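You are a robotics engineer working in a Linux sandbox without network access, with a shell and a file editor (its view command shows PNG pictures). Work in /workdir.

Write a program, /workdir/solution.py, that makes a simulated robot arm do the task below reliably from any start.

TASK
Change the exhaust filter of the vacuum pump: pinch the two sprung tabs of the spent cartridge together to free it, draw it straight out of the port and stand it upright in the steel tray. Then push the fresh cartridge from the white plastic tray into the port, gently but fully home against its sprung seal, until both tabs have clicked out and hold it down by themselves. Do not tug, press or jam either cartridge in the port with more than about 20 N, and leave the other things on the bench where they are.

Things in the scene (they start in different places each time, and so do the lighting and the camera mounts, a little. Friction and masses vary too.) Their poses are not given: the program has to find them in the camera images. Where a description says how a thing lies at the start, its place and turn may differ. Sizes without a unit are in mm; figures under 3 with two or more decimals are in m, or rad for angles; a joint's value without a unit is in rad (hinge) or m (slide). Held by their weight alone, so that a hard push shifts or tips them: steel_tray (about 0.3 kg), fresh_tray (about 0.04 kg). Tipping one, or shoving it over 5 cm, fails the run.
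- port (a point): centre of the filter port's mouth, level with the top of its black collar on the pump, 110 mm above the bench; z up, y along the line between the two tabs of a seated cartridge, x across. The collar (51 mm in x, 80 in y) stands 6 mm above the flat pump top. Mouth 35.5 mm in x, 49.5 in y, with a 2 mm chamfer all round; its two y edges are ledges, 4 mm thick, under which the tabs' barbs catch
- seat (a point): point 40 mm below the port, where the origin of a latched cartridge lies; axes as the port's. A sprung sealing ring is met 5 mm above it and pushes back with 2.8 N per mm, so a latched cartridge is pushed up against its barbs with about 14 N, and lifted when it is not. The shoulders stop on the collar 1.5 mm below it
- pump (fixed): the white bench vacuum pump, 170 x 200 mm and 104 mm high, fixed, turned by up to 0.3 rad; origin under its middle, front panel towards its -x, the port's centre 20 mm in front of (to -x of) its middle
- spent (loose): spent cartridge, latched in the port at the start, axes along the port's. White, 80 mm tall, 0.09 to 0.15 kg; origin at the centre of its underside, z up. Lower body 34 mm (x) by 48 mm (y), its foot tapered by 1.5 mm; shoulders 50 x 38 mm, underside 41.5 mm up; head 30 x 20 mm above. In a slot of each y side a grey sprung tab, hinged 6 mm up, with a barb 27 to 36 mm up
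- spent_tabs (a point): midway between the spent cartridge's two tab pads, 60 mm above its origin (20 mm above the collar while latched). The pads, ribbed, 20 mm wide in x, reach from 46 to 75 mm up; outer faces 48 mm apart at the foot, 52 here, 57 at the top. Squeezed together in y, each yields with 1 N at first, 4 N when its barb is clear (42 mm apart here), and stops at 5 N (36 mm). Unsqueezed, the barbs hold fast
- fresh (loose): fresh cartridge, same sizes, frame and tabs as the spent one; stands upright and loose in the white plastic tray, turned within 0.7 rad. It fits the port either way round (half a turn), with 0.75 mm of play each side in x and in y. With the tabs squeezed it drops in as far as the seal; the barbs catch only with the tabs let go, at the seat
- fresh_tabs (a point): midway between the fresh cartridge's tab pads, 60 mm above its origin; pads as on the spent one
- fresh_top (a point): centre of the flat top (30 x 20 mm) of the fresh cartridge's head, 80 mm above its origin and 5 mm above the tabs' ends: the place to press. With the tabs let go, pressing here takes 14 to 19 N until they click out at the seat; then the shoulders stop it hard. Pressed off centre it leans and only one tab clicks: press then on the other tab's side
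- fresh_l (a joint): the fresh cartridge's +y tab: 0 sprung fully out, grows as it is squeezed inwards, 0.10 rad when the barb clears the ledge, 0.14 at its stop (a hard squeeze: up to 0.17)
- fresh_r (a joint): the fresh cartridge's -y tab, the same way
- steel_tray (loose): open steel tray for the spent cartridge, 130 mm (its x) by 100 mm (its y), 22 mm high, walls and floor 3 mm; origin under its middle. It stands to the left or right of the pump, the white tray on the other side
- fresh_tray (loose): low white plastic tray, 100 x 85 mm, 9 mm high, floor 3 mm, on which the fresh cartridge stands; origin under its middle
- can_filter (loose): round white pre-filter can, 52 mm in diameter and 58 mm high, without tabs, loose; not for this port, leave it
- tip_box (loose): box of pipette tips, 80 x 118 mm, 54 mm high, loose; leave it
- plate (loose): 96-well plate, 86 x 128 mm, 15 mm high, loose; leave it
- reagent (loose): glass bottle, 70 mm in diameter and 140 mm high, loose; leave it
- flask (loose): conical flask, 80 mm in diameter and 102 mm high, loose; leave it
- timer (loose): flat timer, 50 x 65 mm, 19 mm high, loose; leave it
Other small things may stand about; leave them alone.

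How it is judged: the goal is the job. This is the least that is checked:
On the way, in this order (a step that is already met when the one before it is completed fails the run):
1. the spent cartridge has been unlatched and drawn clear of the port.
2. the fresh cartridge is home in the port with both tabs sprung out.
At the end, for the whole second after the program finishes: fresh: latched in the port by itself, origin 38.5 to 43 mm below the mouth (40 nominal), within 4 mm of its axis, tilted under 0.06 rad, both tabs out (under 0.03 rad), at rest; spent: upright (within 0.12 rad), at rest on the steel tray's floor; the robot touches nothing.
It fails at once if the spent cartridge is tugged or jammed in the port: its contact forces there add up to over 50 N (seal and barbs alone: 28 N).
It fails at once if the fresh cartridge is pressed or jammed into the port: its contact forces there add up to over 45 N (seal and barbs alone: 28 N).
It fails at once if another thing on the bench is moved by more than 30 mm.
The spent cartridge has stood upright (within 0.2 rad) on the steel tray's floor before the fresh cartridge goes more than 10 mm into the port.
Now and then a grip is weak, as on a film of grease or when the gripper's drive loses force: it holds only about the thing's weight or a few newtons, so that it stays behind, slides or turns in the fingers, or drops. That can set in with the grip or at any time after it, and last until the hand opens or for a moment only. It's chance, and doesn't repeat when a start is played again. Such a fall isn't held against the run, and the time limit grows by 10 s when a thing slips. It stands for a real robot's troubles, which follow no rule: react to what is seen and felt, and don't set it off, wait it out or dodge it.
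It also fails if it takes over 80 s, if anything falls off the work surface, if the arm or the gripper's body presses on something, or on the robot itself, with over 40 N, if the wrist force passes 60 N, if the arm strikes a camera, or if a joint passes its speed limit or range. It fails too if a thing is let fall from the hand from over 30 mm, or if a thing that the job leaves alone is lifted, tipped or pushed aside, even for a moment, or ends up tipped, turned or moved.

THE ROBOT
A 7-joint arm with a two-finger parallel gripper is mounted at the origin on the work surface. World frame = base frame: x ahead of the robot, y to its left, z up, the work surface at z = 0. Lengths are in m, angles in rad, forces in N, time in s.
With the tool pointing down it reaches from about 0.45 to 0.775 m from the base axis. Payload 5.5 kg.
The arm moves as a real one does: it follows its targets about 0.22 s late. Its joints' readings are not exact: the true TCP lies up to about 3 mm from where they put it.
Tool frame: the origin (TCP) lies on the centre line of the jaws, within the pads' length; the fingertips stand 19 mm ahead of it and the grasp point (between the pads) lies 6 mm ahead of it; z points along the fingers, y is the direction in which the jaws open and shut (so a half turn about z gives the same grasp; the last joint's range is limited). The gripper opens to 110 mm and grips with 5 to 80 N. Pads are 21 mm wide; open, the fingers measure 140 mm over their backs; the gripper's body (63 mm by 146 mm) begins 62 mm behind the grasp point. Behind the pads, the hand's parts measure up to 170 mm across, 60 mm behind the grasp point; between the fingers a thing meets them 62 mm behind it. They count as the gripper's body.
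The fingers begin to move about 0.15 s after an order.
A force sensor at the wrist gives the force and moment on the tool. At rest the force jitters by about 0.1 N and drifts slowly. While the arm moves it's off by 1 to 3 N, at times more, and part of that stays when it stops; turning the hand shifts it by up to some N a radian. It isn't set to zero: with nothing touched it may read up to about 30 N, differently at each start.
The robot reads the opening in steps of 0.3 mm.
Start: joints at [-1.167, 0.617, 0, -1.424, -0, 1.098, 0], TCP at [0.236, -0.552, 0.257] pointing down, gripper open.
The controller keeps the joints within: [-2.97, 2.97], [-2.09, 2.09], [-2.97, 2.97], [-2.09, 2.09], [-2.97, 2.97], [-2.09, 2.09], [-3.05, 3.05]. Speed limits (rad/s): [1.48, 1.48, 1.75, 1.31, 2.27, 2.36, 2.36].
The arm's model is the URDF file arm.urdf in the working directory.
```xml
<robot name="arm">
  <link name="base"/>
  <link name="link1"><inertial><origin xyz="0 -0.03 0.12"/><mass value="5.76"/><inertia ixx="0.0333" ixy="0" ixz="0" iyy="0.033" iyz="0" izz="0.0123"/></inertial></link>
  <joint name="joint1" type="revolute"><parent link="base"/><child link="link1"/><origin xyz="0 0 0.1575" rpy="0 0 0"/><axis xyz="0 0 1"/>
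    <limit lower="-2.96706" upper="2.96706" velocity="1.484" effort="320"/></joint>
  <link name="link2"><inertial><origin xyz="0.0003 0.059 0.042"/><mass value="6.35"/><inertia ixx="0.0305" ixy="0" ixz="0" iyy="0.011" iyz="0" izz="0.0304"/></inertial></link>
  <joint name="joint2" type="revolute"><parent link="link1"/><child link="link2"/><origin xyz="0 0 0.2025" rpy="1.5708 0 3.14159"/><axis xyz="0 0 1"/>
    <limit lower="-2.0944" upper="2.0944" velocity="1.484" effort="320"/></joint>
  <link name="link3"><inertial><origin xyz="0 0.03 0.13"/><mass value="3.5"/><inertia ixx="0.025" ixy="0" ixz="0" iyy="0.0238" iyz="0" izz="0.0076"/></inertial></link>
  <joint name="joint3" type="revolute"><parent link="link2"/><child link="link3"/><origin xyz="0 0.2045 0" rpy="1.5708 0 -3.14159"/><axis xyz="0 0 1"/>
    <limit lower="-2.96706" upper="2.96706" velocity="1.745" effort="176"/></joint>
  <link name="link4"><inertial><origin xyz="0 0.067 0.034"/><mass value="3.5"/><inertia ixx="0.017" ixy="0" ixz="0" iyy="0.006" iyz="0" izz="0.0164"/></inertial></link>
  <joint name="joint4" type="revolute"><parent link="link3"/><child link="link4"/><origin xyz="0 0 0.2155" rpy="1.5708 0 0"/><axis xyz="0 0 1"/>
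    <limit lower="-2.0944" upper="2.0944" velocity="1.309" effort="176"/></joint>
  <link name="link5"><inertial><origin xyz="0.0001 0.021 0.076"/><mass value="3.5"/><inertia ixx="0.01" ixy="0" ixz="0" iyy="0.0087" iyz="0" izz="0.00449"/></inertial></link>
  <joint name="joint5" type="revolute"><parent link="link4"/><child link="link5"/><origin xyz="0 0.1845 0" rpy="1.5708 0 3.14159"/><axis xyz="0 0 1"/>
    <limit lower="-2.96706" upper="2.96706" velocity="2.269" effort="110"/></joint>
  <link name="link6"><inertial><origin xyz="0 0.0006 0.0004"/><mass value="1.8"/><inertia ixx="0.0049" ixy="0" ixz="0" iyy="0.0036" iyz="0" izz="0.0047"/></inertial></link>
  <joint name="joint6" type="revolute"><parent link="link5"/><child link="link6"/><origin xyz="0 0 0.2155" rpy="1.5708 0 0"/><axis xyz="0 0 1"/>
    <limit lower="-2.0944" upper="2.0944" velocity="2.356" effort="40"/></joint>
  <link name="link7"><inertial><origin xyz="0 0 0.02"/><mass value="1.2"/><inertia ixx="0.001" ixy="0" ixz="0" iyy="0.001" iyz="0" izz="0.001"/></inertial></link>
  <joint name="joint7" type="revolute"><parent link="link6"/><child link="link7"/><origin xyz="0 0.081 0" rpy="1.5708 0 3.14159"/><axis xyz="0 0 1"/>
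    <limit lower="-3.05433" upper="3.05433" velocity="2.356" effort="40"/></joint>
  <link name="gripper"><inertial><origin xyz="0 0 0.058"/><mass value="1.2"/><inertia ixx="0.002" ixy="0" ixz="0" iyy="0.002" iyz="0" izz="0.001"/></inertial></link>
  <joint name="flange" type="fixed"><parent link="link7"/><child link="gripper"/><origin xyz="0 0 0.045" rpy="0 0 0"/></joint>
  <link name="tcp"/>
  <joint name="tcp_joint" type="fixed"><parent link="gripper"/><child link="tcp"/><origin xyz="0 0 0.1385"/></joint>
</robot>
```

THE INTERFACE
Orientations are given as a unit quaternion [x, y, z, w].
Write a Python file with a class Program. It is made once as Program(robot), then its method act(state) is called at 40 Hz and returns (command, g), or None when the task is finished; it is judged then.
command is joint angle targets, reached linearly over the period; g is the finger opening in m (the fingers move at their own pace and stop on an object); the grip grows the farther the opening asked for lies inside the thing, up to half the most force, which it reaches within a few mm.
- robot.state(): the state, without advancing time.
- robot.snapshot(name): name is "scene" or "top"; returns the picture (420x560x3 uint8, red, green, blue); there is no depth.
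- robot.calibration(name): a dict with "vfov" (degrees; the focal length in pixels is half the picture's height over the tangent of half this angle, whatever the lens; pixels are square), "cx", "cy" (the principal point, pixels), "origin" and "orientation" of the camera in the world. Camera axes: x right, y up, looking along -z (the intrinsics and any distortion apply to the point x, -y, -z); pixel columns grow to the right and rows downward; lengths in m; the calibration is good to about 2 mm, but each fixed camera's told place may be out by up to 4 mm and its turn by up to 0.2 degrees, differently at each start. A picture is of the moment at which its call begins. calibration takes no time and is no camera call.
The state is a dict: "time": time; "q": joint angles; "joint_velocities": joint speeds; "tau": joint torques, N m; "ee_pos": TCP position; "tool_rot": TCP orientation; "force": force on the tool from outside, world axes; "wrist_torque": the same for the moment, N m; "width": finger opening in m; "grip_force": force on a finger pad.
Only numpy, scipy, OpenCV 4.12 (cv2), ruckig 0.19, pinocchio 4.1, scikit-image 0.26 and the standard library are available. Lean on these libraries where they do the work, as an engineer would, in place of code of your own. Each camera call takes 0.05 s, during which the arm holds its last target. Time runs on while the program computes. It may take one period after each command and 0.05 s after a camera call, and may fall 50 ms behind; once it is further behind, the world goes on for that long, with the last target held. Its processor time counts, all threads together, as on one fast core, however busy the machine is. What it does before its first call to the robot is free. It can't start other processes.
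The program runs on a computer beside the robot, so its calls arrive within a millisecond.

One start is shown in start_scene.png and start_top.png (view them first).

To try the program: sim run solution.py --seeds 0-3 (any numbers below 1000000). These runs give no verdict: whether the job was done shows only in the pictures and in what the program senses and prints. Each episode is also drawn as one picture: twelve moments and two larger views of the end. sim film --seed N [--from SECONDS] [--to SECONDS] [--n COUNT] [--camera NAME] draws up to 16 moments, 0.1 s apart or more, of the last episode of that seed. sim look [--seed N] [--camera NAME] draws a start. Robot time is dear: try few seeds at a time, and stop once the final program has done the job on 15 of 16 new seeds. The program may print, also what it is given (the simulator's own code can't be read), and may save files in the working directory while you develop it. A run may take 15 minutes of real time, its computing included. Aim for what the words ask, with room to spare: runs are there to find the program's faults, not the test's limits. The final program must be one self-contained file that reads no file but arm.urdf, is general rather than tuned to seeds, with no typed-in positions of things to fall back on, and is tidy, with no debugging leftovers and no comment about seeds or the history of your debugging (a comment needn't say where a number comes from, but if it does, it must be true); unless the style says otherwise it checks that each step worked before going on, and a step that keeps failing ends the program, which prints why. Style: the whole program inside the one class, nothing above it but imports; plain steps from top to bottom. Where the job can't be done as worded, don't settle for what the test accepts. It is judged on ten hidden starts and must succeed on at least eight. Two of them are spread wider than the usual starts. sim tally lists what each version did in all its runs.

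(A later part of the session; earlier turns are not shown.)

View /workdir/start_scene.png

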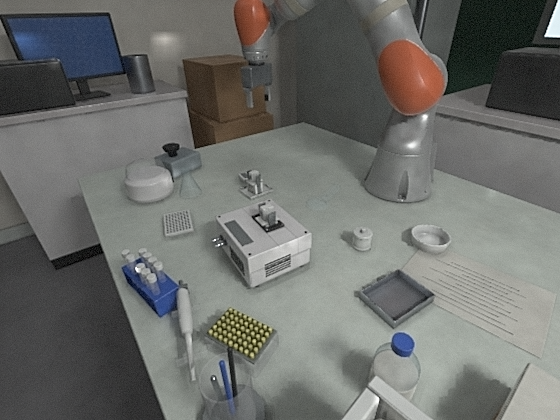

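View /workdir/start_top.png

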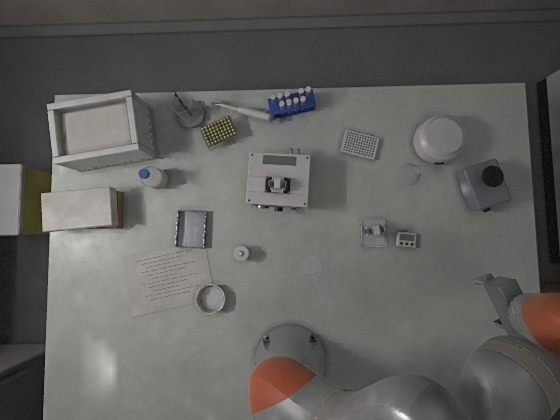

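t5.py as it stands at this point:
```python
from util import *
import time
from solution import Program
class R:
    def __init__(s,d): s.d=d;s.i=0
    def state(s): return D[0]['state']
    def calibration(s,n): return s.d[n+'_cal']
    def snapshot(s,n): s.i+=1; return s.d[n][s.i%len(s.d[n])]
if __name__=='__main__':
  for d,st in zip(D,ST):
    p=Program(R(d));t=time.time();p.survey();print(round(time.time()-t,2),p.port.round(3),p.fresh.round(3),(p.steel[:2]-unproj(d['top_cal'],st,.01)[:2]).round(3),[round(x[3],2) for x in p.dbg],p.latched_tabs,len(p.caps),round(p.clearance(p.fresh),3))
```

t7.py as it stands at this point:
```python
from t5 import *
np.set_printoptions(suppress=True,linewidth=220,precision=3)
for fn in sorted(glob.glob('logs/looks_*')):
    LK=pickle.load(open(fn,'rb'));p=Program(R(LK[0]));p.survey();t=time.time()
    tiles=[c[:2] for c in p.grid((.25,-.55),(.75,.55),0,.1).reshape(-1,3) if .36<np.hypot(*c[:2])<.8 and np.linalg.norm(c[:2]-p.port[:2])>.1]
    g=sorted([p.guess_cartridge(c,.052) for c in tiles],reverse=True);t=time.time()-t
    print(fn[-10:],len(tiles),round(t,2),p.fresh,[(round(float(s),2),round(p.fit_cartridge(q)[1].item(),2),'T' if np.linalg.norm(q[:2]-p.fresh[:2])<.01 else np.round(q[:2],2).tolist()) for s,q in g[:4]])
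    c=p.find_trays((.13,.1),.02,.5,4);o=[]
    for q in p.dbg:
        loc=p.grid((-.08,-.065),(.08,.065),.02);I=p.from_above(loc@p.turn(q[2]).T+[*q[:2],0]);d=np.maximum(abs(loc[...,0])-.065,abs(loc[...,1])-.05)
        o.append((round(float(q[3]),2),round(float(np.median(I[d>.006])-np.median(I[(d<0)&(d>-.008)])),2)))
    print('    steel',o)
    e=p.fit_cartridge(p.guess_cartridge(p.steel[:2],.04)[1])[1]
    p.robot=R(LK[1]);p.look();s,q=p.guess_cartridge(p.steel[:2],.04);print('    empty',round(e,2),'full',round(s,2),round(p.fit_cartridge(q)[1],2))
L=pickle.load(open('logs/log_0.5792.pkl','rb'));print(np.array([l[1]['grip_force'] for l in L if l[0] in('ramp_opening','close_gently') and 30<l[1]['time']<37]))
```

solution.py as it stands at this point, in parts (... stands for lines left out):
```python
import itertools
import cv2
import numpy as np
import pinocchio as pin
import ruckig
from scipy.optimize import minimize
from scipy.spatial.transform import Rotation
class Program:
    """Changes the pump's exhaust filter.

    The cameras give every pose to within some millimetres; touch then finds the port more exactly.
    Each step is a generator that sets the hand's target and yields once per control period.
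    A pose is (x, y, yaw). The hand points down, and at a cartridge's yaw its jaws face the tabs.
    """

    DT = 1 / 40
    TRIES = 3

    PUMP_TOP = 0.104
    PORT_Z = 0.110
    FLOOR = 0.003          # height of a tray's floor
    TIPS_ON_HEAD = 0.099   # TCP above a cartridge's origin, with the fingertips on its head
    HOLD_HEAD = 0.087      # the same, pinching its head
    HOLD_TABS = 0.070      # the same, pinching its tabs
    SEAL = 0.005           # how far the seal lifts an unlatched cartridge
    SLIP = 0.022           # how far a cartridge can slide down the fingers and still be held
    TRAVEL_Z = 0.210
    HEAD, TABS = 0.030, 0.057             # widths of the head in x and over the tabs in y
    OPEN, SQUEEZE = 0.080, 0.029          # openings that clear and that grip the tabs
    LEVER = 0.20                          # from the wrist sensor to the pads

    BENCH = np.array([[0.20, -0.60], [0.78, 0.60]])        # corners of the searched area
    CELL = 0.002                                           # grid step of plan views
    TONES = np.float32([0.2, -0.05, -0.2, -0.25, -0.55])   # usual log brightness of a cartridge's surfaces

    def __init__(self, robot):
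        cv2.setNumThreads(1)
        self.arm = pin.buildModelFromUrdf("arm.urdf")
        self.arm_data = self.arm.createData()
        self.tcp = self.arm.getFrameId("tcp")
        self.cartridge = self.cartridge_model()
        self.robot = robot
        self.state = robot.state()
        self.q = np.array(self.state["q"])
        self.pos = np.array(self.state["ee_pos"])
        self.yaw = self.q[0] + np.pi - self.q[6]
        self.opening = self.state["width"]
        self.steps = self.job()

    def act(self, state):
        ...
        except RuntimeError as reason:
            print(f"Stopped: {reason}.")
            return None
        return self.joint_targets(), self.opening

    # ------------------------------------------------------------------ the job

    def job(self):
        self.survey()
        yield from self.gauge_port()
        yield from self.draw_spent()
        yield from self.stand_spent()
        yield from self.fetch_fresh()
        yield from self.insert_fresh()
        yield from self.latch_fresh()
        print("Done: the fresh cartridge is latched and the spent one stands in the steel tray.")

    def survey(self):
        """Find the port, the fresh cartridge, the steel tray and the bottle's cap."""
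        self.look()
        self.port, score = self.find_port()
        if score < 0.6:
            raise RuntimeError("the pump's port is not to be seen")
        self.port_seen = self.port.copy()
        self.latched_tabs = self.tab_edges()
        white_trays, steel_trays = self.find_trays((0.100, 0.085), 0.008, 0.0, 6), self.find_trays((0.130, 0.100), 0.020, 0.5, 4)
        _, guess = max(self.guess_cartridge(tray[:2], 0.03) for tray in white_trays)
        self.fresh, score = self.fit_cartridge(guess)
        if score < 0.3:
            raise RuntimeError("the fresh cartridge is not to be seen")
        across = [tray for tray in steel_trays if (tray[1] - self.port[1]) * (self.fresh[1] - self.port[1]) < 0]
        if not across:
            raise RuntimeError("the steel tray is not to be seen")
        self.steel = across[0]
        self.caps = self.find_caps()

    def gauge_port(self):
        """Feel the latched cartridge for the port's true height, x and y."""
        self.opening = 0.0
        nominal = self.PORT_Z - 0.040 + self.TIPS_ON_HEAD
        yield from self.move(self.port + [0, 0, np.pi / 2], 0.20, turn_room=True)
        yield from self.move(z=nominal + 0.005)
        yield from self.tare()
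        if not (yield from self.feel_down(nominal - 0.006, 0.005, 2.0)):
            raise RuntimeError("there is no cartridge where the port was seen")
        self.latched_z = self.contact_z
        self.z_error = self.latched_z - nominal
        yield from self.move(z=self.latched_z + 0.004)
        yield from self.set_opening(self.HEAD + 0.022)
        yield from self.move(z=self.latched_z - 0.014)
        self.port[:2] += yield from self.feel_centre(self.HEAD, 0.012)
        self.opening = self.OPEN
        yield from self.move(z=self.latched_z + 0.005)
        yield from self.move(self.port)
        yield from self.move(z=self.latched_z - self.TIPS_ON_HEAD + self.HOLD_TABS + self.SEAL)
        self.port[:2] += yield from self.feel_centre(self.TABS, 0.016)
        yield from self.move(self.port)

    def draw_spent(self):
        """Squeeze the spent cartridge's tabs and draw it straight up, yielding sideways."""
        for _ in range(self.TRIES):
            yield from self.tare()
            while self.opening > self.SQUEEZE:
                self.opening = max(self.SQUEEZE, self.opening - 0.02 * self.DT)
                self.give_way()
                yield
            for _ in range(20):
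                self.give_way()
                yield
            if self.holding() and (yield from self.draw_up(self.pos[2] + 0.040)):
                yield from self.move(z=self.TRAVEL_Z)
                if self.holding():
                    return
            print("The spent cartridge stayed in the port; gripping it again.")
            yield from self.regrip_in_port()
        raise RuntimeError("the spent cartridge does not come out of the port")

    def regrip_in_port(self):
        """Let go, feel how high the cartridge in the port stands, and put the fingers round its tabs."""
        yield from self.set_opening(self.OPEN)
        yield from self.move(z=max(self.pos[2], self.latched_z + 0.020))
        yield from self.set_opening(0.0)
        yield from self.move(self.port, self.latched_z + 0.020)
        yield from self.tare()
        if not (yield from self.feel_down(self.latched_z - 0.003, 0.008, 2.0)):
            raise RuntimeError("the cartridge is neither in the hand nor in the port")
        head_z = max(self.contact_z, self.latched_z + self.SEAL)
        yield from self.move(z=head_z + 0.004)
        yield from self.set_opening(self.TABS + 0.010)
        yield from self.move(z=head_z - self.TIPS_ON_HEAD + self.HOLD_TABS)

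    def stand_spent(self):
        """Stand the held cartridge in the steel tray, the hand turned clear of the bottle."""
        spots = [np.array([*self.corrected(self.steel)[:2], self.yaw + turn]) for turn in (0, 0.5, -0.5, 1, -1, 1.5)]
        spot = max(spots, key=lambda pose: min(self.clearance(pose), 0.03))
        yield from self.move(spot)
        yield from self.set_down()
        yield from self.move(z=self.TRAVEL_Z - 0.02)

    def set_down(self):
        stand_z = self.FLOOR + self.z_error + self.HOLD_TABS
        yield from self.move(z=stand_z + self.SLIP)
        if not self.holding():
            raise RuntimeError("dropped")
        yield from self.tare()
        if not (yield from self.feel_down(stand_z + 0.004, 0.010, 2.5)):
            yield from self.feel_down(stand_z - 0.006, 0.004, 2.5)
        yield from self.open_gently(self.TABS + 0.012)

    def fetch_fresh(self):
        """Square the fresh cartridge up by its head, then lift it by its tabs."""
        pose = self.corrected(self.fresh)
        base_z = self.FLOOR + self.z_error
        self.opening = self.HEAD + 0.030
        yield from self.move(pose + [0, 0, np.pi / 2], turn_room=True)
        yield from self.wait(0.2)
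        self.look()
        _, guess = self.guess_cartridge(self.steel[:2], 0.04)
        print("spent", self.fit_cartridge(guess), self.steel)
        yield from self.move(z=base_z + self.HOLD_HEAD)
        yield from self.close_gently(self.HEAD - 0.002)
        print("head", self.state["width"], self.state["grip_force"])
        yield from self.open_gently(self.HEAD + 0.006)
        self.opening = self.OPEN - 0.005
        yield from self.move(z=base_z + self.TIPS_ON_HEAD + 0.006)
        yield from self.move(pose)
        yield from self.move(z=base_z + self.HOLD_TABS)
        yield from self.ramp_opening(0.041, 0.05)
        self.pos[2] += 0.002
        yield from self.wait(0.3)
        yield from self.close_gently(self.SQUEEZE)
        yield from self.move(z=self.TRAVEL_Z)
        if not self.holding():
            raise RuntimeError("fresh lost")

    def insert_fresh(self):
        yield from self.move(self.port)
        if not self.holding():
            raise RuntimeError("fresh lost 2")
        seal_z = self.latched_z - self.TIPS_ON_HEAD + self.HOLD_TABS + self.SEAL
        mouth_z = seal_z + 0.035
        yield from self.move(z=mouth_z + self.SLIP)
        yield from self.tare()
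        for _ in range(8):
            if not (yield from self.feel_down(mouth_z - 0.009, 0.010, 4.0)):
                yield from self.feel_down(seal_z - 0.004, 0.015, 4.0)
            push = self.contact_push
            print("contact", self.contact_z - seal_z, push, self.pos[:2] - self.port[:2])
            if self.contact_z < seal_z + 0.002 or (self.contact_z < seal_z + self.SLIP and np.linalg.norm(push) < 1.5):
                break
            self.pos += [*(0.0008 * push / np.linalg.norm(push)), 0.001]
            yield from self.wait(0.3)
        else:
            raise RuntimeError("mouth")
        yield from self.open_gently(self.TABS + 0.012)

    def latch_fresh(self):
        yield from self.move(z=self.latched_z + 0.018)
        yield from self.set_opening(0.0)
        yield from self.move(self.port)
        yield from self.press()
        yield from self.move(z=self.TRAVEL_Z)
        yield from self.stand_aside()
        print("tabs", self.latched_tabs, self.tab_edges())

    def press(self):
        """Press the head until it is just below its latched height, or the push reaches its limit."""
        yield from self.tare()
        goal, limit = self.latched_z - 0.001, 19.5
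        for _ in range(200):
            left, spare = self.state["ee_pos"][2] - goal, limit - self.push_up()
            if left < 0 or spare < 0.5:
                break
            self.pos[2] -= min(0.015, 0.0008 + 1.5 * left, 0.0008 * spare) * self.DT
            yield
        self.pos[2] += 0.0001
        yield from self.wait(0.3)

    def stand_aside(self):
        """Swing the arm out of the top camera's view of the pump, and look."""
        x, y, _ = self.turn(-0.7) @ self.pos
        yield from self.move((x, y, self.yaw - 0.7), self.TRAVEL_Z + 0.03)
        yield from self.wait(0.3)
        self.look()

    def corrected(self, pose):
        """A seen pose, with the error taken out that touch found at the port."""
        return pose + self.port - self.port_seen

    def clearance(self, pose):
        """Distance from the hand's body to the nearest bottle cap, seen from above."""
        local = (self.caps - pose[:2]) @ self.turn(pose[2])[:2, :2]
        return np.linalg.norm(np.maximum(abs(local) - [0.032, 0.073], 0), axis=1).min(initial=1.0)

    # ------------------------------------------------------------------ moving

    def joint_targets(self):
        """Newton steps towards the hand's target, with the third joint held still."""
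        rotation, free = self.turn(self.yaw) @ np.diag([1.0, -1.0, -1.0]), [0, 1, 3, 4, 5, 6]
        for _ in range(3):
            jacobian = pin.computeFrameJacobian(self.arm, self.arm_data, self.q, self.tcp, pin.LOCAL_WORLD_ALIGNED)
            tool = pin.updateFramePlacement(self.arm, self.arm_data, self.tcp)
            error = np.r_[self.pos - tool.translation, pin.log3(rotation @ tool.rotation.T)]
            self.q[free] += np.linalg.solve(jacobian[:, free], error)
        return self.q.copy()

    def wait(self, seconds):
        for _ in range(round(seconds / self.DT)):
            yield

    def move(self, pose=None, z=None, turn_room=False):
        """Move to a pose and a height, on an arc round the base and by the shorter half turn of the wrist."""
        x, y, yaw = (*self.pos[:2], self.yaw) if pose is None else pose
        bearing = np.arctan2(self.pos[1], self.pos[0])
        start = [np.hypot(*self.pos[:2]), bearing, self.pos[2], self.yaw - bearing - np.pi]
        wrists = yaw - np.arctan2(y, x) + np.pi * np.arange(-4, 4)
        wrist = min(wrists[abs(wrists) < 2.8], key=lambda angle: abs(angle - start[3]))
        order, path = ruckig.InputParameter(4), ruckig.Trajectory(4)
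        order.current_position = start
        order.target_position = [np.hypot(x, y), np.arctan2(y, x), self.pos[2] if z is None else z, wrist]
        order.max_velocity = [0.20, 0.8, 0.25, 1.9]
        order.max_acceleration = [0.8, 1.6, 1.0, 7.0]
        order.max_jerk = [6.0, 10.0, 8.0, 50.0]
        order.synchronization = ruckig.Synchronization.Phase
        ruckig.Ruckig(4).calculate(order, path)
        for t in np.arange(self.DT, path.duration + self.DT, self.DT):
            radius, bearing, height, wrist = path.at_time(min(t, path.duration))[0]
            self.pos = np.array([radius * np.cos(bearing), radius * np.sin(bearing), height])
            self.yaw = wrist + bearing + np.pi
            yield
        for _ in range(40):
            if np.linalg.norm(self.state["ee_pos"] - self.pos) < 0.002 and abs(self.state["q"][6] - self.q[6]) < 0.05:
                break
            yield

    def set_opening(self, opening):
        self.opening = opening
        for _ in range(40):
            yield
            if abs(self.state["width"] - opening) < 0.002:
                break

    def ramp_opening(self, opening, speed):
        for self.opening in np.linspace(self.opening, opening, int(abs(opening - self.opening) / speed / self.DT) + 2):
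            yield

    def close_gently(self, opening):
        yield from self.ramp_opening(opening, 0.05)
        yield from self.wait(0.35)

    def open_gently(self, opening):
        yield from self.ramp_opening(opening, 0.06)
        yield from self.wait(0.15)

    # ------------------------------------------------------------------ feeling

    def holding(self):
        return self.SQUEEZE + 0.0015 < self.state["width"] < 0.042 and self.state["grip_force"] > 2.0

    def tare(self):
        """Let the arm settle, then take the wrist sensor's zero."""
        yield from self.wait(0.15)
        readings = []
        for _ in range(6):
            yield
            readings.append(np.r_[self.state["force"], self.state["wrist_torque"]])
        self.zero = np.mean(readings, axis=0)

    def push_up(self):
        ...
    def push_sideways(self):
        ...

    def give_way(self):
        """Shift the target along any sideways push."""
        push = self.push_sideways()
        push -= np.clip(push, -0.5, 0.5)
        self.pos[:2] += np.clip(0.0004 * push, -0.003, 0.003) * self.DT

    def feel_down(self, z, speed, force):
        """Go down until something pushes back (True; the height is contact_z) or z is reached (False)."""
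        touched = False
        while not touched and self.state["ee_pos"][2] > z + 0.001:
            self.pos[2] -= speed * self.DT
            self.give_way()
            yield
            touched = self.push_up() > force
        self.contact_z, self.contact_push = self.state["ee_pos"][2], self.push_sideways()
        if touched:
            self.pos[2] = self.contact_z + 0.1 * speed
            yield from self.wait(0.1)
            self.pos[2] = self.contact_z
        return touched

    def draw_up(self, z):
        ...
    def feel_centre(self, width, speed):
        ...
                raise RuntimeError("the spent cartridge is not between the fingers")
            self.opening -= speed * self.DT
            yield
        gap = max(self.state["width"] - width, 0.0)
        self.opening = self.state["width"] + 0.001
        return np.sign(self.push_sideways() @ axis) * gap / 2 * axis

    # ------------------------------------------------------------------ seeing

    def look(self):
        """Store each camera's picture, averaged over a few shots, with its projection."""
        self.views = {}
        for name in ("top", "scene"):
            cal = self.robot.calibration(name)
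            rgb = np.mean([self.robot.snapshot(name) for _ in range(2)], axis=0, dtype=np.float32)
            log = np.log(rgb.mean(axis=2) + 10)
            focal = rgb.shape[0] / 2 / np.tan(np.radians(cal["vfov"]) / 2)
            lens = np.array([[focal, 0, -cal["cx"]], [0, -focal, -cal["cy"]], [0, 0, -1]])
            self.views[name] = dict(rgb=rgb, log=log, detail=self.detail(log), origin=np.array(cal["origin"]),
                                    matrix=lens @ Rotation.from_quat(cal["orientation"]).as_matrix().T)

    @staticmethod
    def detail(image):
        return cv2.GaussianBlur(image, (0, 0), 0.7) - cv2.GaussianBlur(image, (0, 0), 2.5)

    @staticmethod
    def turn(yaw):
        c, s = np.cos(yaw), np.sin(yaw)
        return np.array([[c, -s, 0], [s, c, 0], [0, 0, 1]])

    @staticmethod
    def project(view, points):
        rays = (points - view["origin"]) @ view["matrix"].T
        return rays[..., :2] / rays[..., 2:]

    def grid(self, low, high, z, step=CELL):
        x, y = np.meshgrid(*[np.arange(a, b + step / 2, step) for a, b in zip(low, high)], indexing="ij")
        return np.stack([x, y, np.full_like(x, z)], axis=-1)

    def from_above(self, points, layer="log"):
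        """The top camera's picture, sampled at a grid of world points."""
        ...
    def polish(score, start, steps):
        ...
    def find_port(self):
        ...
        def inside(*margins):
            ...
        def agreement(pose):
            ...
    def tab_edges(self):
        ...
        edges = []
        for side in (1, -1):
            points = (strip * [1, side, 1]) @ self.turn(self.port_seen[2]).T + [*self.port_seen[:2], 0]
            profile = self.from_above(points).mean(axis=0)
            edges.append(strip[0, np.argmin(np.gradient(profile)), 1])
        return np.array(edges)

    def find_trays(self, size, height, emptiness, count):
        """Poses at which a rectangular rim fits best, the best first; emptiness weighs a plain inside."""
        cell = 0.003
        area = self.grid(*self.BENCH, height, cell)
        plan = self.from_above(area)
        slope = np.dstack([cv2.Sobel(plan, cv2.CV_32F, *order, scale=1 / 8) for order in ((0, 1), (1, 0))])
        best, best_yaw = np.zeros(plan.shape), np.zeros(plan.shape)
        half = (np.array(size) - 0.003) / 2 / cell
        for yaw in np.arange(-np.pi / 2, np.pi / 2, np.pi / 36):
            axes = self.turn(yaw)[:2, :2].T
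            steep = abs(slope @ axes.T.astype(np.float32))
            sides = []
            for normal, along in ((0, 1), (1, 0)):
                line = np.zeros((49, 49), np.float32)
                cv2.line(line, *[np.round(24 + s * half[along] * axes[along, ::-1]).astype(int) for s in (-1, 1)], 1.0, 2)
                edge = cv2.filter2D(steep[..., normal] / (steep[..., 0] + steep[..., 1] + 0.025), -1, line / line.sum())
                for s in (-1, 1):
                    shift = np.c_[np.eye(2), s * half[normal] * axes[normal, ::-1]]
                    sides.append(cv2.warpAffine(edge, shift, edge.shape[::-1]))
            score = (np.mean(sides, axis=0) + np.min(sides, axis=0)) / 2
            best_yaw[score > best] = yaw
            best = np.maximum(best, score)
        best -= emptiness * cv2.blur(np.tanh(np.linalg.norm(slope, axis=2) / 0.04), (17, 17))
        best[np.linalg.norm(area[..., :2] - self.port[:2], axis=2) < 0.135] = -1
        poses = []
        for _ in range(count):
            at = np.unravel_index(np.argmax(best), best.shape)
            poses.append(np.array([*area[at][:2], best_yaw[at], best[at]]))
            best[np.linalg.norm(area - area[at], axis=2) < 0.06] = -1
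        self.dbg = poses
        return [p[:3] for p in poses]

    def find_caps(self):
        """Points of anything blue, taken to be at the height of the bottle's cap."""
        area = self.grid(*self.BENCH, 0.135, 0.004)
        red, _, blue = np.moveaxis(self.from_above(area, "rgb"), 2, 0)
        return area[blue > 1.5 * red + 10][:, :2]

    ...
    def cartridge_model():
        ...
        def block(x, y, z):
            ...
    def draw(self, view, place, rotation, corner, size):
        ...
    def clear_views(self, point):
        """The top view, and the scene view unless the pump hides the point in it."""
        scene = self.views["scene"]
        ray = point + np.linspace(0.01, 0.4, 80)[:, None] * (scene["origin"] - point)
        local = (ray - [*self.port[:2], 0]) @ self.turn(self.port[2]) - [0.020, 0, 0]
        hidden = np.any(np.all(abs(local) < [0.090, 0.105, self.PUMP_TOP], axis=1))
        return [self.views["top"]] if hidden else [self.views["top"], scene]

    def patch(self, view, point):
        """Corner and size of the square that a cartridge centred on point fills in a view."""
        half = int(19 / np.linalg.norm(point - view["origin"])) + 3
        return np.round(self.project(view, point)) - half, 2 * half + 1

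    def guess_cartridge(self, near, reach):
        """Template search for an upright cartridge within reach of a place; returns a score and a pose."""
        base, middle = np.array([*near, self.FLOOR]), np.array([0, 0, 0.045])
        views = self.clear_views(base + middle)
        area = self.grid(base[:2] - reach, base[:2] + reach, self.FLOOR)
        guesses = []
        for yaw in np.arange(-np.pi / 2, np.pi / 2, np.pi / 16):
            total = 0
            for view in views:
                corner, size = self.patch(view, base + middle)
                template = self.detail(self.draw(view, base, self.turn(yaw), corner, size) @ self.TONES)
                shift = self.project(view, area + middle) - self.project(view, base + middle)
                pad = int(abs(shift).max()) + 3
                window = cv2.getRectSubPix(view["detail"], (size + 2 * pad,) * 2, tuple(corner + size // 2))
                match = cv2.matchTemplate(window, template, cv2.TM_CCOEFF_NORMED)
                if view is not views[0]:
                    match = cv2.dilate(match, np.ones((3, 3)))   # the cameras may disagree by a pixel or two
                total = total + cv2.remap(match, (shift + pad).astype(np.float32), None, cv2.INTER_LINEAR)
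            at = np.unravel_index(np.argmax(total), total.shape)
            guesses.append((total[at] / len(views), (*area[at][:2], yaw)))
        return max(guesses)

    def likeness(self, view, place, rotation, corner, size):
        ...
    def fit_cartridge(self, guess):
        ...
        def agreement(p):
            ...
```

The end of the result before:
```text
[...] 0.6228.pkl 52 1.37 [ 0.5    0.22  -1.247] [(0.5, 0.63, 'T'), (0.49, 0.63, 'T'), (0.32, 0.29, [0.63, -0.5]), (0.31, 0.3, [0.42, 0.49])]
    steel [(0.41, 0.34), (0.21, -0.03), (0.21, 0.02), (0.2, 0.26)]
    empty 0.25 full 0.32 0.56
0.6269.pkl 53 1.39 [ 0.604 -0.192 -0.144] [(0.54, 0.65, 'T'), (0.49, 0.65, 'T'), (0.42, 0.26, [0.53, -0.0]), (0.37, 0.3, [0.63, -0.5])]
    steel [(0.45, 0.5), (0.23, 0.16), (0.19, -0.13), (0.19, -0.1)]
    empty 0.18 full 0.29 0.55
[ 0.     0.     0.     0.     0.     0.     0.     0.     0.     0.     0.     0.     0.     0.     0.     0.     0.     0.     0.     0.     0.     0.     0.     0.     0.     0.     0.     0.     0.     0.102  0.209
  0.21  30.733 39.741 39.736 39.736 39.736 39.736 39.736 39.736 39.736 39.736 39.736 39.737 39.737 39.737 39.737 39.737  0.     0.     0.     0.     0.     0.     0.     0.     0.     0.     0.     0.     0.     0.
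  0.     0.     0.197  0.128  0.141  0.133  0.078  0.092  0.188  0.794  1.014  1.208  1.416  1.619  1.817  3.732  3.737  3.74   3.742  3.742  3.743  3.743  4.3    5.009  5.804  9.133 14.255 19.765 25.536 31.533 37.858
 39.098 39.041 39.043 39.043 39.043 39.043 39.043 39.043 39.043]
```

```bash
cd /workdir; cat > t8.py <<'E'
from t5 import *
for d in D:
    p=Program(R(d));p.survey();o=[]
    for q in p.dbg:
        loc=p.grid((-.085,-.07),(.085,.07),.02);I=np.log(np.maximum(p.from_above(loc@p.turn(q[2]).T+[*q[:2],0],'rgb'),1));dd=np.maximum(abs(loc[...,0])-.065,abs(loc[...,1])-.05)
        c=I[...,2]-(I[...,0]+I[...,1])/2
        o.append((q[:2].round(2).tolist(),round(float(q[3]),2),round(float(np.median(c[dd<-.005])-np.median(c[dd>.006])),3)))
    print(o)
E
python t8.py
```

```text
[([0.57, 0.35], 0.54, 0.035), ([0.45, 0.54], 0.25, 0.001), ([0.43, 0.4], 0.22, 0.001), ([0.44, 0.34], 0.21, -0.0)]
[([0.41, -0.34], 0.42, 0.061), ([0.56, 0.46], 0.21, -0.0), ([0.54, -0.54], 0.18, -0.007), ([0.57, -0.16], 0.18, -0.007)]
[([0.59, -0.24], 0.39, 0.019), ([0.48, 0.46], 0.29, 0.001), ([0.5, -0.17], 0.22, -0.002), ([0.52, 0.55], 0.21, -0.01)]
[([0.39, -0.23], 0.43, 0.054), ([0.52, 0.54], 0.37, -0.011), ([0.68, 0.2], 0.2, 0.001), ([0.7, -0.18], 0.18, -0.001)]
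[([0.55, 0.2], 0.45, 0.063), ([0.52, 0.54], 0.33, -0.007), ([0.51, 0.08], 0.25, 0.001), ([0.66, 0.19], 0.2, 0.0)]
[([0.44, -0.14], 0.32, 0.066), ([0.58, -0.13], 0.28, -0.015), ([0.64, 0.53], 0.24, 0.002), ([0.63, 0.32], 0.2, 0.003)]
[([0.35, -0.31], 0.4, 0.029), ([0.64, 0.3], 0.22, 0.002), ([0.65, 0.48], 0.17, 0.006), ([0.45, 0.51], 0.16, 0.002)]
[([0.48, -0.39], 0.44, 0.09), ([0.7, 0.39], 0.24, 0.001), ([0.53, 0.55], 0.23, -0.008), ([0.7, -0.38], 0.2, -0.002)]
[([0.33, -0.38], 0.42, 0.069), ([0.72, 0.33], 0.21, 0.002), ([0.7, -0.38], 0.21, -0.007), ([0.67, 0.29], 0.19, 0.003)]
[([0.53, 0.31], 0.44, 0.033), ([0.69, 0.35], 0.2, 0.001), ([0.57, -0.14], 0.2, -0.007), ([0.53, 0.55], 0.18, -0.011)]
[([0.55, 0.29], 0.45, 0.078), ([0.68, -0.2], 0.22, -0.019), ([0.67, 0.3], 0.19, 0.001), ([0.65, 0.49], 0.18, 0.0)]
[([0.6, 0.3], 0.45, 0.049), ([0.61, 0.42], 0.27, 0.0), ([0.5, 0.54], 0.23, -0.014), ([0.46, 0.45], 0.2, 0.003)]
```

```bash
cd /workdir; python - <<'E'
s=open('solution.py').read()
def rep(a,b):
    global s
    assert s.count(a)==1,a
    s=s.replace(a,b)
def span(a,b,new):
    global s
    i=s.index(a);j=s.index(b,i);s=s[:i]+new+s[j:]
span('    DT = 1 / 40','    def __init__','''    DT = 1 / 40
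    TRIES = 3

    PUMP_TOP = 0.104
    PORT_Z = 0.110
    FLOOR = 0.003                # height of a tray's floor
    HEAD, TABS = 0.030, 0.057    # a cartridge's width across its head (x) and over its tabs (y)
    SEAL = 0.005                 # how far the seal lifts an unlatched cartridge

    ON_HEAD = 0.099              # TCP above a cartridge's origin, with the fingertips on its head
    AT_HEAD = 0.087              # the same, with the fingers beside its head
    AT_TABS = 0.070              # the same, with the fingers beside its tabs
    SLIP = 0.025                 # how far a cartridge can slide down the fingers before it drops
    TRAVEL_Z = 0.210
    FIRM, EASY = 0.029, 0.037    # openings that hold the tabs in: hard, and so that the cartridge can align
    LEVER = 0.20                 # from the wrist sensor to the pads
    PRESS_LIMIT = 19.5

    BENCH = np.array([[0.20, -0.58], [0.82, 0.58]])        # corners of the searched area
    TONES = np.float32([0.2, -0.05, -0.2, -0.25, -0.55])   # usual log brightness of a cartridge's surfaces

''')
span('    def job(self):','    def corrected(','''    def job(self):
        self.survey()
        yield from self.gauge_port()
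        yield from self.draw_from_port()
        yield from self.stand_spent()
        yield from self.insert_fresh()
        yield from self.latch_fresh()
        print("Done: the fresh cartridge is latched and the spent one stands in the steel tray.")

    def survey(self):
        """Find the port, the steel tray, the fresh cartridge on the pump's other side, and the bottle's cap."""
        self.look()
        self.port_seen, score = self.find_port()
        if score < 0.6:
            raise RuntimeError("the pump's port is not to be seen")
        self.port = self.port_seen.copy()
        self.latched_tabs = self.tab_edges()
        self.steel, score = self.find_steel_tray()
        if score < 0.25:
            raise RuntimeError("the steel tray is not to be seen")
        side = np.sign(self.port[1] - self.steel[1])
        places = self.grid((0.25, 0.12), (0.75, 0.52), 0.0, 0.1).reshape(-1, 3)[:, :2] * [1, side] + [0, self.port[1]]
        self.fresh, score = self.find_cartridge(places, self.FLOOR)
        if score < 0.3:
            raise RuntimeError("the fresh cartridge is not to be seen")
        self.caps = self.find_caps()

    def gauge_port(self):
        """Feel the latched cartridge for the port's true height, x and y; ends with the fingers beside its tabs."""
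        self.opening = 0.0
        nominal = self.PORT_Z - 0.040 + self.ON_HEAD
        yield from self.move(self.port + [0, 0, np.pi / 2], self.TRAVEL_Z - 0.015)
        yield from self.move(z=nominal + 0.005)
        yield from self.tare()
        if not (yield from self.feel_down(nominal - 0.006, 0.005, 2.0)):
            raise RuntimeError("there is no cartridge where the port was seen")
        self.latched_z = self.contact_z
        self.z_error = self.latched_z - nominal
        self.seal_z = self.latched_z - self.ON_HEAD + self.AT_TABS + self.SEAL
        yield from self.move(z=self.latched_z + 0.004)
        yield from self.set_opening(self.HEAD + 0.024)
        yield from self.move(z=self.latched_z - self.ON_HEAD + self.AT_HEAD)
        self.port[:2] += yield from self.feel_centre(self.HEAD)
        self.opening = self.TABS + 0.024
        yield from self.move(z=self.latched_z + 0.005)
        yield from self.move(self.port)
        yield from self.move(z=self.seal_z)
        self.port[:2] += yield from self.feel_centre(self.TABS)
        yield from self.move(self.port)

    def draw_from_port(self):
        """Squeeze the tabs of the cartridge in the port and draw it straight up, yielding sideways."""
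        for _ in range(self.TRIES):
            yield from self.tare()
            for _ in itertools.chain(self.ramp_opening(self.FIRM, 0.025), self.wait(0.4)):
                self.give_way()
                yield
            if self.squeezing() and (yield from self.pull_up(0.040)) and (yield from self.carry(z=self.TRAVEL_Z)):
                return
            print("The cartridge stayed in the port; gripping it again.")
            head_z = yield from self.feel_head()
            yield from self.reach_for_tabs(head_z)
        raise RuntimeError("the cartridge does not come out of the port")

    def feel_head(self):
        """Let go and feel how high the cartridge in the port stands."""
        yield from self.set_opening(self.TABS + 0.016)
        yield from self.move(z=max(self.pos[2], self.latched_z + 0.020))
        yield from self.set_opening(0.0)
        yield from self.move(self.port)
        yield from self.tare()
        if not (yield from self.feel_down(self.latched_z - 0.003, 0.012, 2.0)):
            raise RuntimeError("the cartridge is neither in the hand nor in the port")
        return self.contact_z

    def reach_for_tabs(self, head_z):
        """Put the open fingers beside the tabs of the cartridge in the port, allowing for the seal's lift."""
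        yield from self.move(z=head_z + 0.004)
        yield from self.set_opening(self.TABS + 0.012)
        yield from self.move(self.port, max(head_z - self.ON_HEAD + self.AT_TABS, self.seal_z))

    def stand_spent(self):
        """Stand the held cartridge in the steel tray, then check on it from above the fresh one."""
        stand_z = self.FLOOR + self.z_error + self.AT_TABS
        for _ in range(self.TRIES):
            spots = [(*self.corrected(self.steel)[:2], self.yaw + turn) for turn in (0, 0.5, -0.5, 1, -1, 1.5)]
            spot = max(np.array(spots), key=lambda pose: min(self.clearance(pose), 0.03))
            if (yield from self.carry(spot)) and (yield from self.carry(z=stand_z + self.SLIP)):
                yield from self.tare()
                if not (yield from self.feel_down(stand_z + 0.004, 0.010, 2.5)):
                    yield from self.feel_down(stand_z - 0.006, 0.004, 2.5)
                self.let_go_at = self.pos[:2].copy()
                yield from self.ramp_opening(self.TABS + 0.012, 0.06)
                yield from self.wait(0.2)
            elif self.over_port(self.let_go_at):
                print("The spent cartridge fell back into the port; gripping it again.")
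                yield from self.reach_for_tabs((yield from self.feel_head()))
                yield from self.draw_from_port()
                continue
            yield from self.move(z=self.TRAVEL_Z)
            yield from self.move(self.corrected(self.fresh) + [0, 0, np.pi / 2])
            yield from self.wait(0.1)
            self.look()
            pose, score = self.find_cartridge([self.steel[:2]], self.FLOOR)
            if score > 0.3 and self.in_steel_tray(pose, 0.015):
                return
            print("The spent cartridge does not stand in the steel tray; looking for it.")
            yield from self.retrieve()
        raise RuntimeError("the spent cartridge cannot be stood in the steel tray")

    def insert_fresh(self):
        """Bring the fresh cartridge to the port and lower it on to the seal."""
        held = yield from self.pick_up(self.corrected(self.fresh), self.FLOOR)
        for _ in range(self.TRIES):
            if held and (yield from self.carry(self.port)) and (yield from self.lower_into_port()):
                return
            print("The fresh cartridge slipped from the fingers; looking for it.")
            if self.over_port(self.let_go_at):
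                head_z = yield from self.feel_head()
                if head_z < self.latched_z + 0.018:
                    return
                yield from self.reach_for_tabs(head_z)
                yield from self.draw_from_port()
            else:
                yield from self.retrieve()
            held = True
        raise RuntimeError("the fresh cartridge keeps slipping from the fingers")

    def pick_up(self, pose, ground):
        """Lift a standing cartridge by its tabs, centred in the fingers; False if it stays behind.

        A finger that comes first only tips it, so it is squared by a pinch on its head and then felt from both sides."""
        pose, base = np.array(pose), ground + self.z_error
        self.opening = self.HEAD + 0.030
        yield from self.move(pose + [0, 0, np.pi / 2])
        yield from self.move(z=base + self.AT_HEAD)
        yield from self.ramp_opening(self.HEAD - 0.002, 0.06)
        yield from self.wait(0.3)
        self.let_go_at = pose[:2]
        if not self.holding():
            yield from self.set_opening(self.HEAD + 0.030)
            return False
        yield from self.ramp_opening(self.HEAD + 0.009, 0.04)
        pose[:2] += yield from self.feel_centre(self.HEAD)
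        self.opening = self.TABS + 0.016
        yield from self.move(z=base + self.ON_HEAD + 0.006)
        yield from self.move(pose)
        yield from self.move(z=base + self.AT_TABS + (0.014 if self.clearance(pose) < 0.010 else 0.0))
        pose[:2] += yield from self.feel_centre(self.TABS)
        yield from self.move(pose)
        yield from self.ramp_opening(0.041, 0.05)
        self.pos[2] += 0.002   # it hangs free and straight before the firm squeeze
        yield from self.wait(0.25)
        yield from self.ramp_opening(self.FIRM, 0.05)
        yield from self.wait(0.25)
        return self.squeezing() and (yield from self.carry(z=self.TRAVEL_Z))

    def retrieve(self):
        """Look for a cartridge where it left the fingers, and pick it up again."""
        for _ in range(self.TRIES):
            near = self.let_go_at
            if self.holding():
                yield from self.set_opening(self.TABS + 0.012)
            yield from self.stand_aside(near)
            grounds = [self.PUMP_TOP, self.FLOOR] if self.over_pump(near, 0.04) else [self.FLOOR]
            around = [near + 0.04 * np.array(step) for step in itertools.product((-1, 1), repeat=2)]
            pose, score, ground = max(((*self.find_cartridge(around, z), z) for z in grounds), key=lambda fit: fit[1])
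            if score < 0.35:
                raise RuntimeError("the cartridge has fallen over, or is not to be seen where it left the fingers")
            if (yield from self.pick_up(self.corrected(pose), ground)):
                return
        raise RuntimeError("the cartridge cannot be picked up again")

    def lower_into_port(self):
        """Lower the held cartridge to the seal, stepping aside wherever it catches; False if it is lost."""
        mouth_z = self.seal_z + 0.035
        yield from self.move(z=mouth_z + self.SLIP)
        yield from self.tare()
        self.let_go_at = self.port[:2]
        for _ in range(8):
            touched = yield from self.feel_down(mouth_z - 0.009, 0.010, 4.0, while_holding=True)
            if not touched:
                yield from self.feel_down(self.seal_z - 0.003, 0.015, 4.0, while_holding=True)
            if not self.holding():
                return False
            short, push = self.contact_z - self.seal_z, np.linalg.norm(self.contact_push)
            if short < 0.004 or (short < 0.020 and push < 1.5):   # a cartridge that slid meets the seal early
                return True
            self.pos += [*(0.0008 * self.contact_push / push), 0.001]
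            self.opening = self.EASY
            yield from self.wait(0.3)
        raise RuntimeError("the fresh cartridge does not go into the port")

    def latch_fresh(self):
        """Let the tabs go, press the head home, and look whether both tabs stand out as the spent one's did."""
        yield from self.ramp_opening(self.TABS + 0.012, 0.06)
        yield from self.wait(0.15)
        yield from self.move(z=max(self.pos[2] + 0.035, self.latched_z + 0.018))
        aside = 0.0
        for _ in range(self.TRIES):
            yield from self.set_opening(0.0)
            yield from self.move(self.port + aside * self.turn(self.port[2])[:, 1])
            yield from self.move(z=self.latched_z + 0.018)
            home = yield from self.press()
            yield from self.stand_aside(self.port[:2])
            tabs_in = self.latched_tabs - self.tab_edges()
            if home and np.all(abs(tabs_in) < 0.0025):
                return
            print("The tabs have not both clicked out; pressing again.")
            aside = 0.005 * (int(tabs_in[0] >= 0.0025) - int(tabs_in[1] >= 0.0025))
        raise RuntimeError("the fresh cartridge does not latch")

    def press(self):
        """Press the head to just below its latched height, within the force limit; True if it got down there."""
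        yield from self.tare()
        for _ in range(round(5 / self.DT)):
            left, spare = self.state["ee_pos"][2] - (self.latched_z - 0.001), self.PRESS_LIMIT - self.push_up()
            if left < 0 or spare < 0.5:
                break
            self.pos[2] -= min(0.015, 0.0008 + 1.5 * left, 0.0008 * spare) * self.DT
            yield
        self.pos[2] += 0.0001
        yield from self.wait(0.3)
        return left < 0.001

    def stand_aside(self, place):
        """Swing the arm out of the top camera's view of a place, and look."""
        yield from self.move(z=max(self.pos[2], self.TRAVEL_Z))
        bearing = np.arctan2(place[1], place[0])
        bearing += 0.7 if bearing < -0.3 else -0.7
        swing = bearing - np.arctan2(self.pos[1], self.pos[0])
        yield from self.move((*(self.turn(swing) @ self.pos)[:2], self.yaw + swing), self.TRAVEL_Z + 0.02)
        yield from self.wait(0.1)
        self.look()

    # ------------------------------------------------------------------ where things are

''')
rep('''    def clearance(self''','''    def relative(self, pose, points):
        """Level points in the frame of a pose."""
        return (points - pose[:2]) @ self.turn(pose[2])[:2, :2]

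    def over_port(self, point):
        return np.linalg.norm(point - self.port[:2]) < 0.010

    def over_pump(self, points, margin):
        return np.all(abs(self.relative(self.port, points) - [0.020, 0]) < np.add([0.085, 0.100], margin), axis=-1)

    def in_steel_tray(self, pose, margin):
        return np.all(abs(self.relative(self.steel, pose[:2])) < np.subtract([0.065, 0.050], margin))

    def clearance(self''')
rep('''        local = (self.caps - pose[:2]) @ self.turn(pose[2])[:2, :2]
        return np.linalg.norm(np.maximum(abs(local) - [0.032, 0.073], 0), axis=1).min(initial=1.0)''','''        gaps = np.maximum(abs(self.relative(pose, self.caps)) - [0.032, 0.073], 0)
        return np.linalg.norm(gaps, axis=1).min(initial=1.0)''')
rep(', turn_room=False','')
rep('''    def set_opening(''','''    def carry(self, pose=None, z=None):
        """Move with a cartridge; if it is lost, note the place, go no lower and return False."""
        for _ in self.move(pose, z):
            yield
            if not self.holding():
                self.let_go_at = self.state["ee_pos"][:2].copy()
                self.pos[2] = max(self.pos[2], self.state["ee_pos"][2])
                yield from self.wait(0.4)
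                return False
        return True

    def set_opening(''')
span('    def ramp_opening','    # ------------------------------------------------------------------ feeling','''    def ramp_opening(self, opening, speed):
        while self.opening != opening:
            self.opening = np.clip(opening, self.opening - speed * self.DT, self.opening + speed * self.DT)
            yield

''')
span('    def holding(self)','    def tare','''    def holding(self):
        return self.state["grip_force"] > 0.3

    def squeezing(self):
        """Whether the fingers hold the tabs far enough in for the barbs to clear."""
        return self.holding() and self.state["width"] < 0.042

''')
span('    def feel_down','    # ------------------------------------------------------------------ seeing','''    def feel_down(self, z, speed, force, while_holding=False):
        """Go down until something pushes back (True; see contact_z and contact_push) or z is reached (False)."""
        touched = False
        while not touched and self.state["ee_pos"][2] > z + 0.001 and (self.holding() or not while_holding):
            self.pos[2] -= speed * self.DT
            self.give_way()
            yield
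            touched = self.push_up() > force
        self.contact_z, self.contact_push = self.state["ee_pos"][2], self.push_sideways()
        if touched:
            self.pos[2] = self.contact_z + 0.1 * speed   # cancels what the arm still has to follow
            yield from self.wait(0.1)
            self.pos[2] = self.contact_z
        return touched

    def pull_up(self, distance):
        """Pull up, slowly at first and yielding sideways; False if the cartridge holds fast or slips out."""
        start = self.pos[2]
        while self.pos[2] < start + distance:
            if self.push_up() < -8.0 or not self.holding():
                self.pos[2] = self.state["ee_pos"][2] - 0.001
                return False
            self.pos[2] += min(0.035, 0.006 + 3.0 * (self.pos[2] - start)) * self.DT
            self.give_way()
            yield
        return True

    def feel_centre(self, width):
        """Close on a thing of known width until a finger touches it; returns its offset from the hand."""
        yield from self.tare()
        while self.state["grip_force"] < 0.06:
            if self.state["width"] < width - 0.008:
                raise RuntimeError("the cartridge is not between the fingers")
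            self.opening -= 0.015 * self.DT
            yield
        gap = max(self.state["width"] - width, 0.0)
        self.opening = self.state["width"] + 0.002
        axis, push = self.turn(self.yaw)[:2, 1], 0.0
        for _ in range(6):
            push += self.push_sideways() @ axis
            yield
        return np.sign(push) * gap / 2 * axis

''')
rep('z, step=CELL):','z, step=0.002):')
rep('    def grid(self, low','    @staticmethod\n    def grid(low')
span('    def find_trays','    def find_caps','''    def find_steel_tray(self):
        """Find a rectangular rim of the tray's size with a plain, bluish inside; returns its pose and a score."""
        cell, half = 0.003, np.array([0.065, 0.050])
        area = self.grid(*self.BENCH, 0.020, cell)
        plan = self.from_above(area)
        slope = np.dstack([cv2.Sobel(plan, cv2.CV_32F, *order, scale=1 / 8) for order in ((0, 1), (1, 0))])
        best, best_yaw = np.zeros(plan.shape), np.zeros(plan.shape)
        reach = half / cell - 0.5
        for yaw in np.arange(-np.pi / 2, np.pi / 2, np.pi / 36):
            axes = self.turn(yaw)[:2, :2].T
            steep = abs(slope @ axes.T.astype(np.float32))
            sides = []
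            for normal, along in ((0, 1), (1, 0)):
                line = np.zeros((49, 49), np.float32)
                ends = [np.round(24 + s * reach[along] * axes[along, ::-1]).astype(int) for s in (-1, 1)]
                cv2.line(line, *ends, 1.0, 2)
                edge = cv2.filter2D(steep[..., normal] / (steep[..., 0] + steep[..., 1] + 0.025), -1, line / line.sum())
                for s in (-1, 1):
                    shift = np.c_[np.eye(2), s * reach[normal] * axes[normal, ::-1]]
                    sides.append(cv2.warpAffine(edge, shift, edge.shape[::-1]))
            score = (np.mean(sides, axis=0) + np.min(sides, axis=0)) / 2
            best_yaw[score > best] = yaw
            best = np.maximum(best, score)
        best -= 0.5 * cv2.blur(np.tanh(np.linalg.norm(slope, axis=2) / 0.04), (17, 17))
        best[self.over_pump(area[..., :2], 0.035)] = -1

        local = self.grid(-half - 0.02, half + 0.02, 0.020)
        beyond = np.max(abs(local[..., :2]) - half, axis=2)
        found = []
        for _ in range(5):
            at = np.unravel_index(np.argmax(best), best.shape)
            pose = np.array([*area[at][:2], best_yaw[at]])
            colour = self.from_above(local @ self.turn(pose[2]).T + [*pose[:2], 0], "rgb")
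            blue = np.log(np.maximum(colour, 1)) @ [-0.5, -0.5, 1]
            tint = np.median(blue[beyond < -0.005]) - np.median(blue[beyond > 0.006])
            found.append((pose, best[at] + 3 * min(tint, 0.04)))
            best[np.linalg.norm(area - area[at], axis=2) < 0.06] = -1
        return max(found, key=lambda fit: fit[1])

''')
rep('blue > 1.5 * red + 10','blue > 1.3 * red + 10')
span('        local = (ray -','        return [self.views["top"]] if','''        hidden = np.any(self.over_pump(ray[:, :2], 0.005) & (ray[:, 2] < self.PUMP_TOP))
''')
i=s.index('    def guess_cartridge')
s=s[:i]+'''    def tones(self, place):
        """A cartridge's tones against its background, which is darker in the steel tray."""
        return self.TONES + np.float32(0.3 * self.in_steel_tray(place, 0.0))

    def find_cartridge(self, places, ground):
        """Find an upright cartridge within 5 cm of one of some places; returns its pose and a score."""
        guesses = sorted((self.guess_cartridge(place, ground) for place in places), reverse=True)
        fits = [(*self.fit_cartridge(guess, ground), match) for match, guess in guesses[:3]]
        return max(fits, key=lambda fit: fit[1] + fit[2])[:2]

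    def guess_cartridge(self, near, ground):
        """Template search round a place in all views; returns the best match and its pose."""
        base, middle = np.array([*near, ground]), np.array([0, 0, 0.045])
        views = self.clear_views(base + middle)
        area = self.grid(base[:2] - 0.052, base[:2] + 0.052, ground)
        possible = self.over_pump(area[..., :2], 0.0) if ground == self.PUMP_TOP else ~self.over_pump(area[..., :2], 0.025)
        guesses = []
        for yaw in np.arange(-np.pi / 2, np.pi / 2, np.pi / 16):
            total = 0
            for view in views:
                corner, size = self.patch(view, base + middle)
                template = self.detail(self.draw(view, base, self.turn(yaw), corner, size) @ self.tones(base))
                shift = self.project(view, area + middle) - self.project(view, base + middle)
                pad = int(abs(shift).max()) + 3
                window = cv2.getRectSubPix(view["detail"], (size + 2 * pad,) * 2, tuple(corner + size // 2))
                match = cv2.matchTemplate(window, template, cv2.TM_CCOEFF_NORMED)
                if view is not views[0]:
                    match = cv2.dilate(match, np.ones((3, 3)))   # the cameras may disagree by a pixel or two
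                total = total + cv2.remap(match, (shift + pad).astype(np.float32), None, cv2.INTER_LINEAR) * possible
            at = np.unravel_index(np.argmax(total), total.shape)
            guesses.append((total[at] / len(views), (*area[at][:2], yaw)))
        return max(guesses)

    def fit_cartridge(self, guess, ground):
        """Refine a cartridge's pose (the place is the top camera's, the yaw that of both); returns it and a score."""
        middle = np.array([*guess[:2], ground + 0.045])
        views = self.clear_views(middle)
        patches = [self.patch(view, middle) for view in views]
        tones = self.tones(middle)

        def agreement(p):
            places = np.array([[p[0], p[1], ground], [p[0] + p[3], p[1] + p[4], ground]])
            return np.mean([self.likeness(view, place, self.turn(p[2]), tones, *patch)
                            for view, place, patch in zip(views, places, patches)])

        fit, score = self.polish(agreement, (*guess, 0, 0), (0.002, 0.002, 0.1, 0.003, 0.003))
        return fit[:3], score

    def likeness(self, view, place, rotation, tones, corner, size):
        """The share of a patch's detail that a cartridge explains, its surfaces' tones fitted to the light."""
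        shares = self.draw(view, place, rotation, corner, size)
        weight = np.sqrt(cv2.GaussianBlur(shares.sum(axis=2), (0, 0), 1.5)).ravel()
        drawn = self.detail(shares).reshape(-1, 5) * weight[:, None]
        seen = cv2.getRectSubPix(view["detail"], (size, size), tuple(corner + size // 2)).ravel() * weight
        usual = drawn @ tones
        rest = seen - max(usual @ seen, 0) / (usual @ usual + 1e-9) * usual
        rest = rest - drawn @ np.linalg.solve(drawn.T @ drawn + 0.5 * np.eye(5), drawn.T @ rest)
        return 1 - (rest @ rest + 1e-9) / (seen @ seen + 1e-9)
'''
open('solution.py','w').write(s)
E
cat > t7.py <<'E'
from t5 import *
np.set_printoptions(suppress=True,linewidth=220,precision=3)
class P(Program):
    def find_cartridge(s,*a): r=super().find_cartridge(*a);s.sc=r[1];return r
for fn in sorted(glob.glob('logs/looks_*')):
    LK=pickle.load(open(fn,'rb'));p=P(R(LK[0]));t=time.time();p.survey();t=time.time()-t;sc=p.sc
    e=p.find_cartridge([p.steel[:2]],.003);ss=p.find_steel_tray()[1]
    p.robot=R(LK[1]);p.look();f=p.find_cartridge([p.steel[:2]],.003)
    print(fn[-10:],'%.2f'%t,p.fresh,'%.2f'%sc,p.steel,'%.2f'%ss,len(p.caps),'empty %.2f'%e[1],p.in_steel_tray(e[0],.015),'full %.2f'%f[1],f[0][:2]-p.steel[:2])
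E
python t7.py
```

```text
0.5402.pkl 2.12 [ 0.595  0.203 -0.252] 0.56 [ 0.389 -0.229 -0.   ] 0.56 159 empty 0.26 True full 0.38 [-0.     0.002]
0.5628.pkl 2.17 [ 0.562  0.369 -0.112] 0.53 [ 0.59  -0.241 -0.175] 0.44 139 empty 0.35 False full 0.44 [-0.     0.005]
0.5645.pkl 2.21 [0.461 0.328 0.151] 0.41 [ 0.479 -0.391 -0.175] 0.55 156 empty 0.17 True full 0.52 [-0.001  0.   ]
0.5792.pkl 1.78 [ 0.405 -0.377  0.018] 0.71 [ 0.566  0.344 -0.   ] 0.66 244 empty 0.15 True full 0.58 [-0.001 -0.   ]
0.5835.pkl 2.15 [0.533 0.323 0.905] 0.50 [ 0.347 -0.313  0.175] 0.48 158 empty 0.13 False full 0.50 [-0.    -0.004]
0.5920.pkl 1.79 [ 0.484 -0.389 -0.4  ] 0.65 [ 0.533  0.305 -0.087] 0.54 221 empty 0.15 True full 0.52 [-0.    -0.001]
0.5991.pkl 2.11 [ 0.479  0.377 -0.11 ] 0.51 [ 0.41  -0.337 -0.349] 0.53 166 empty 0.28 True full 0.42 [0.003 0.003]
0.6100.pkl 2.14 [ 0.515  0.287 -1.191] 0.68 [ 0.437 -0.145 -0.087] 0.43 202 empty 0.24 True full 0.60 [-0.     0.005]
0.6223.pkl 1.77 [ 0.429 -0.187 -1.565] 0.71 [ 0.545  0.203 -0.   ] 0.59 216 empty 0.18 True full 0.60 [ 0.001 -0.002]
0.6228.pkl 2.22 [ 0.501  0.22  -1.257] 0.64 [ 0.329 -0.379 -0.262] 0.53 127 empty 0.14 True full 0.57 [-0.001  0.005]
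0.6269.pkl 1.55 [ 0.603 -0.192 -0.131] 0.64 [ 0.545  0.29  -0.087] 0.56 150 empty 0.18 True full 0.56 [ 0.002 -0.002]
```

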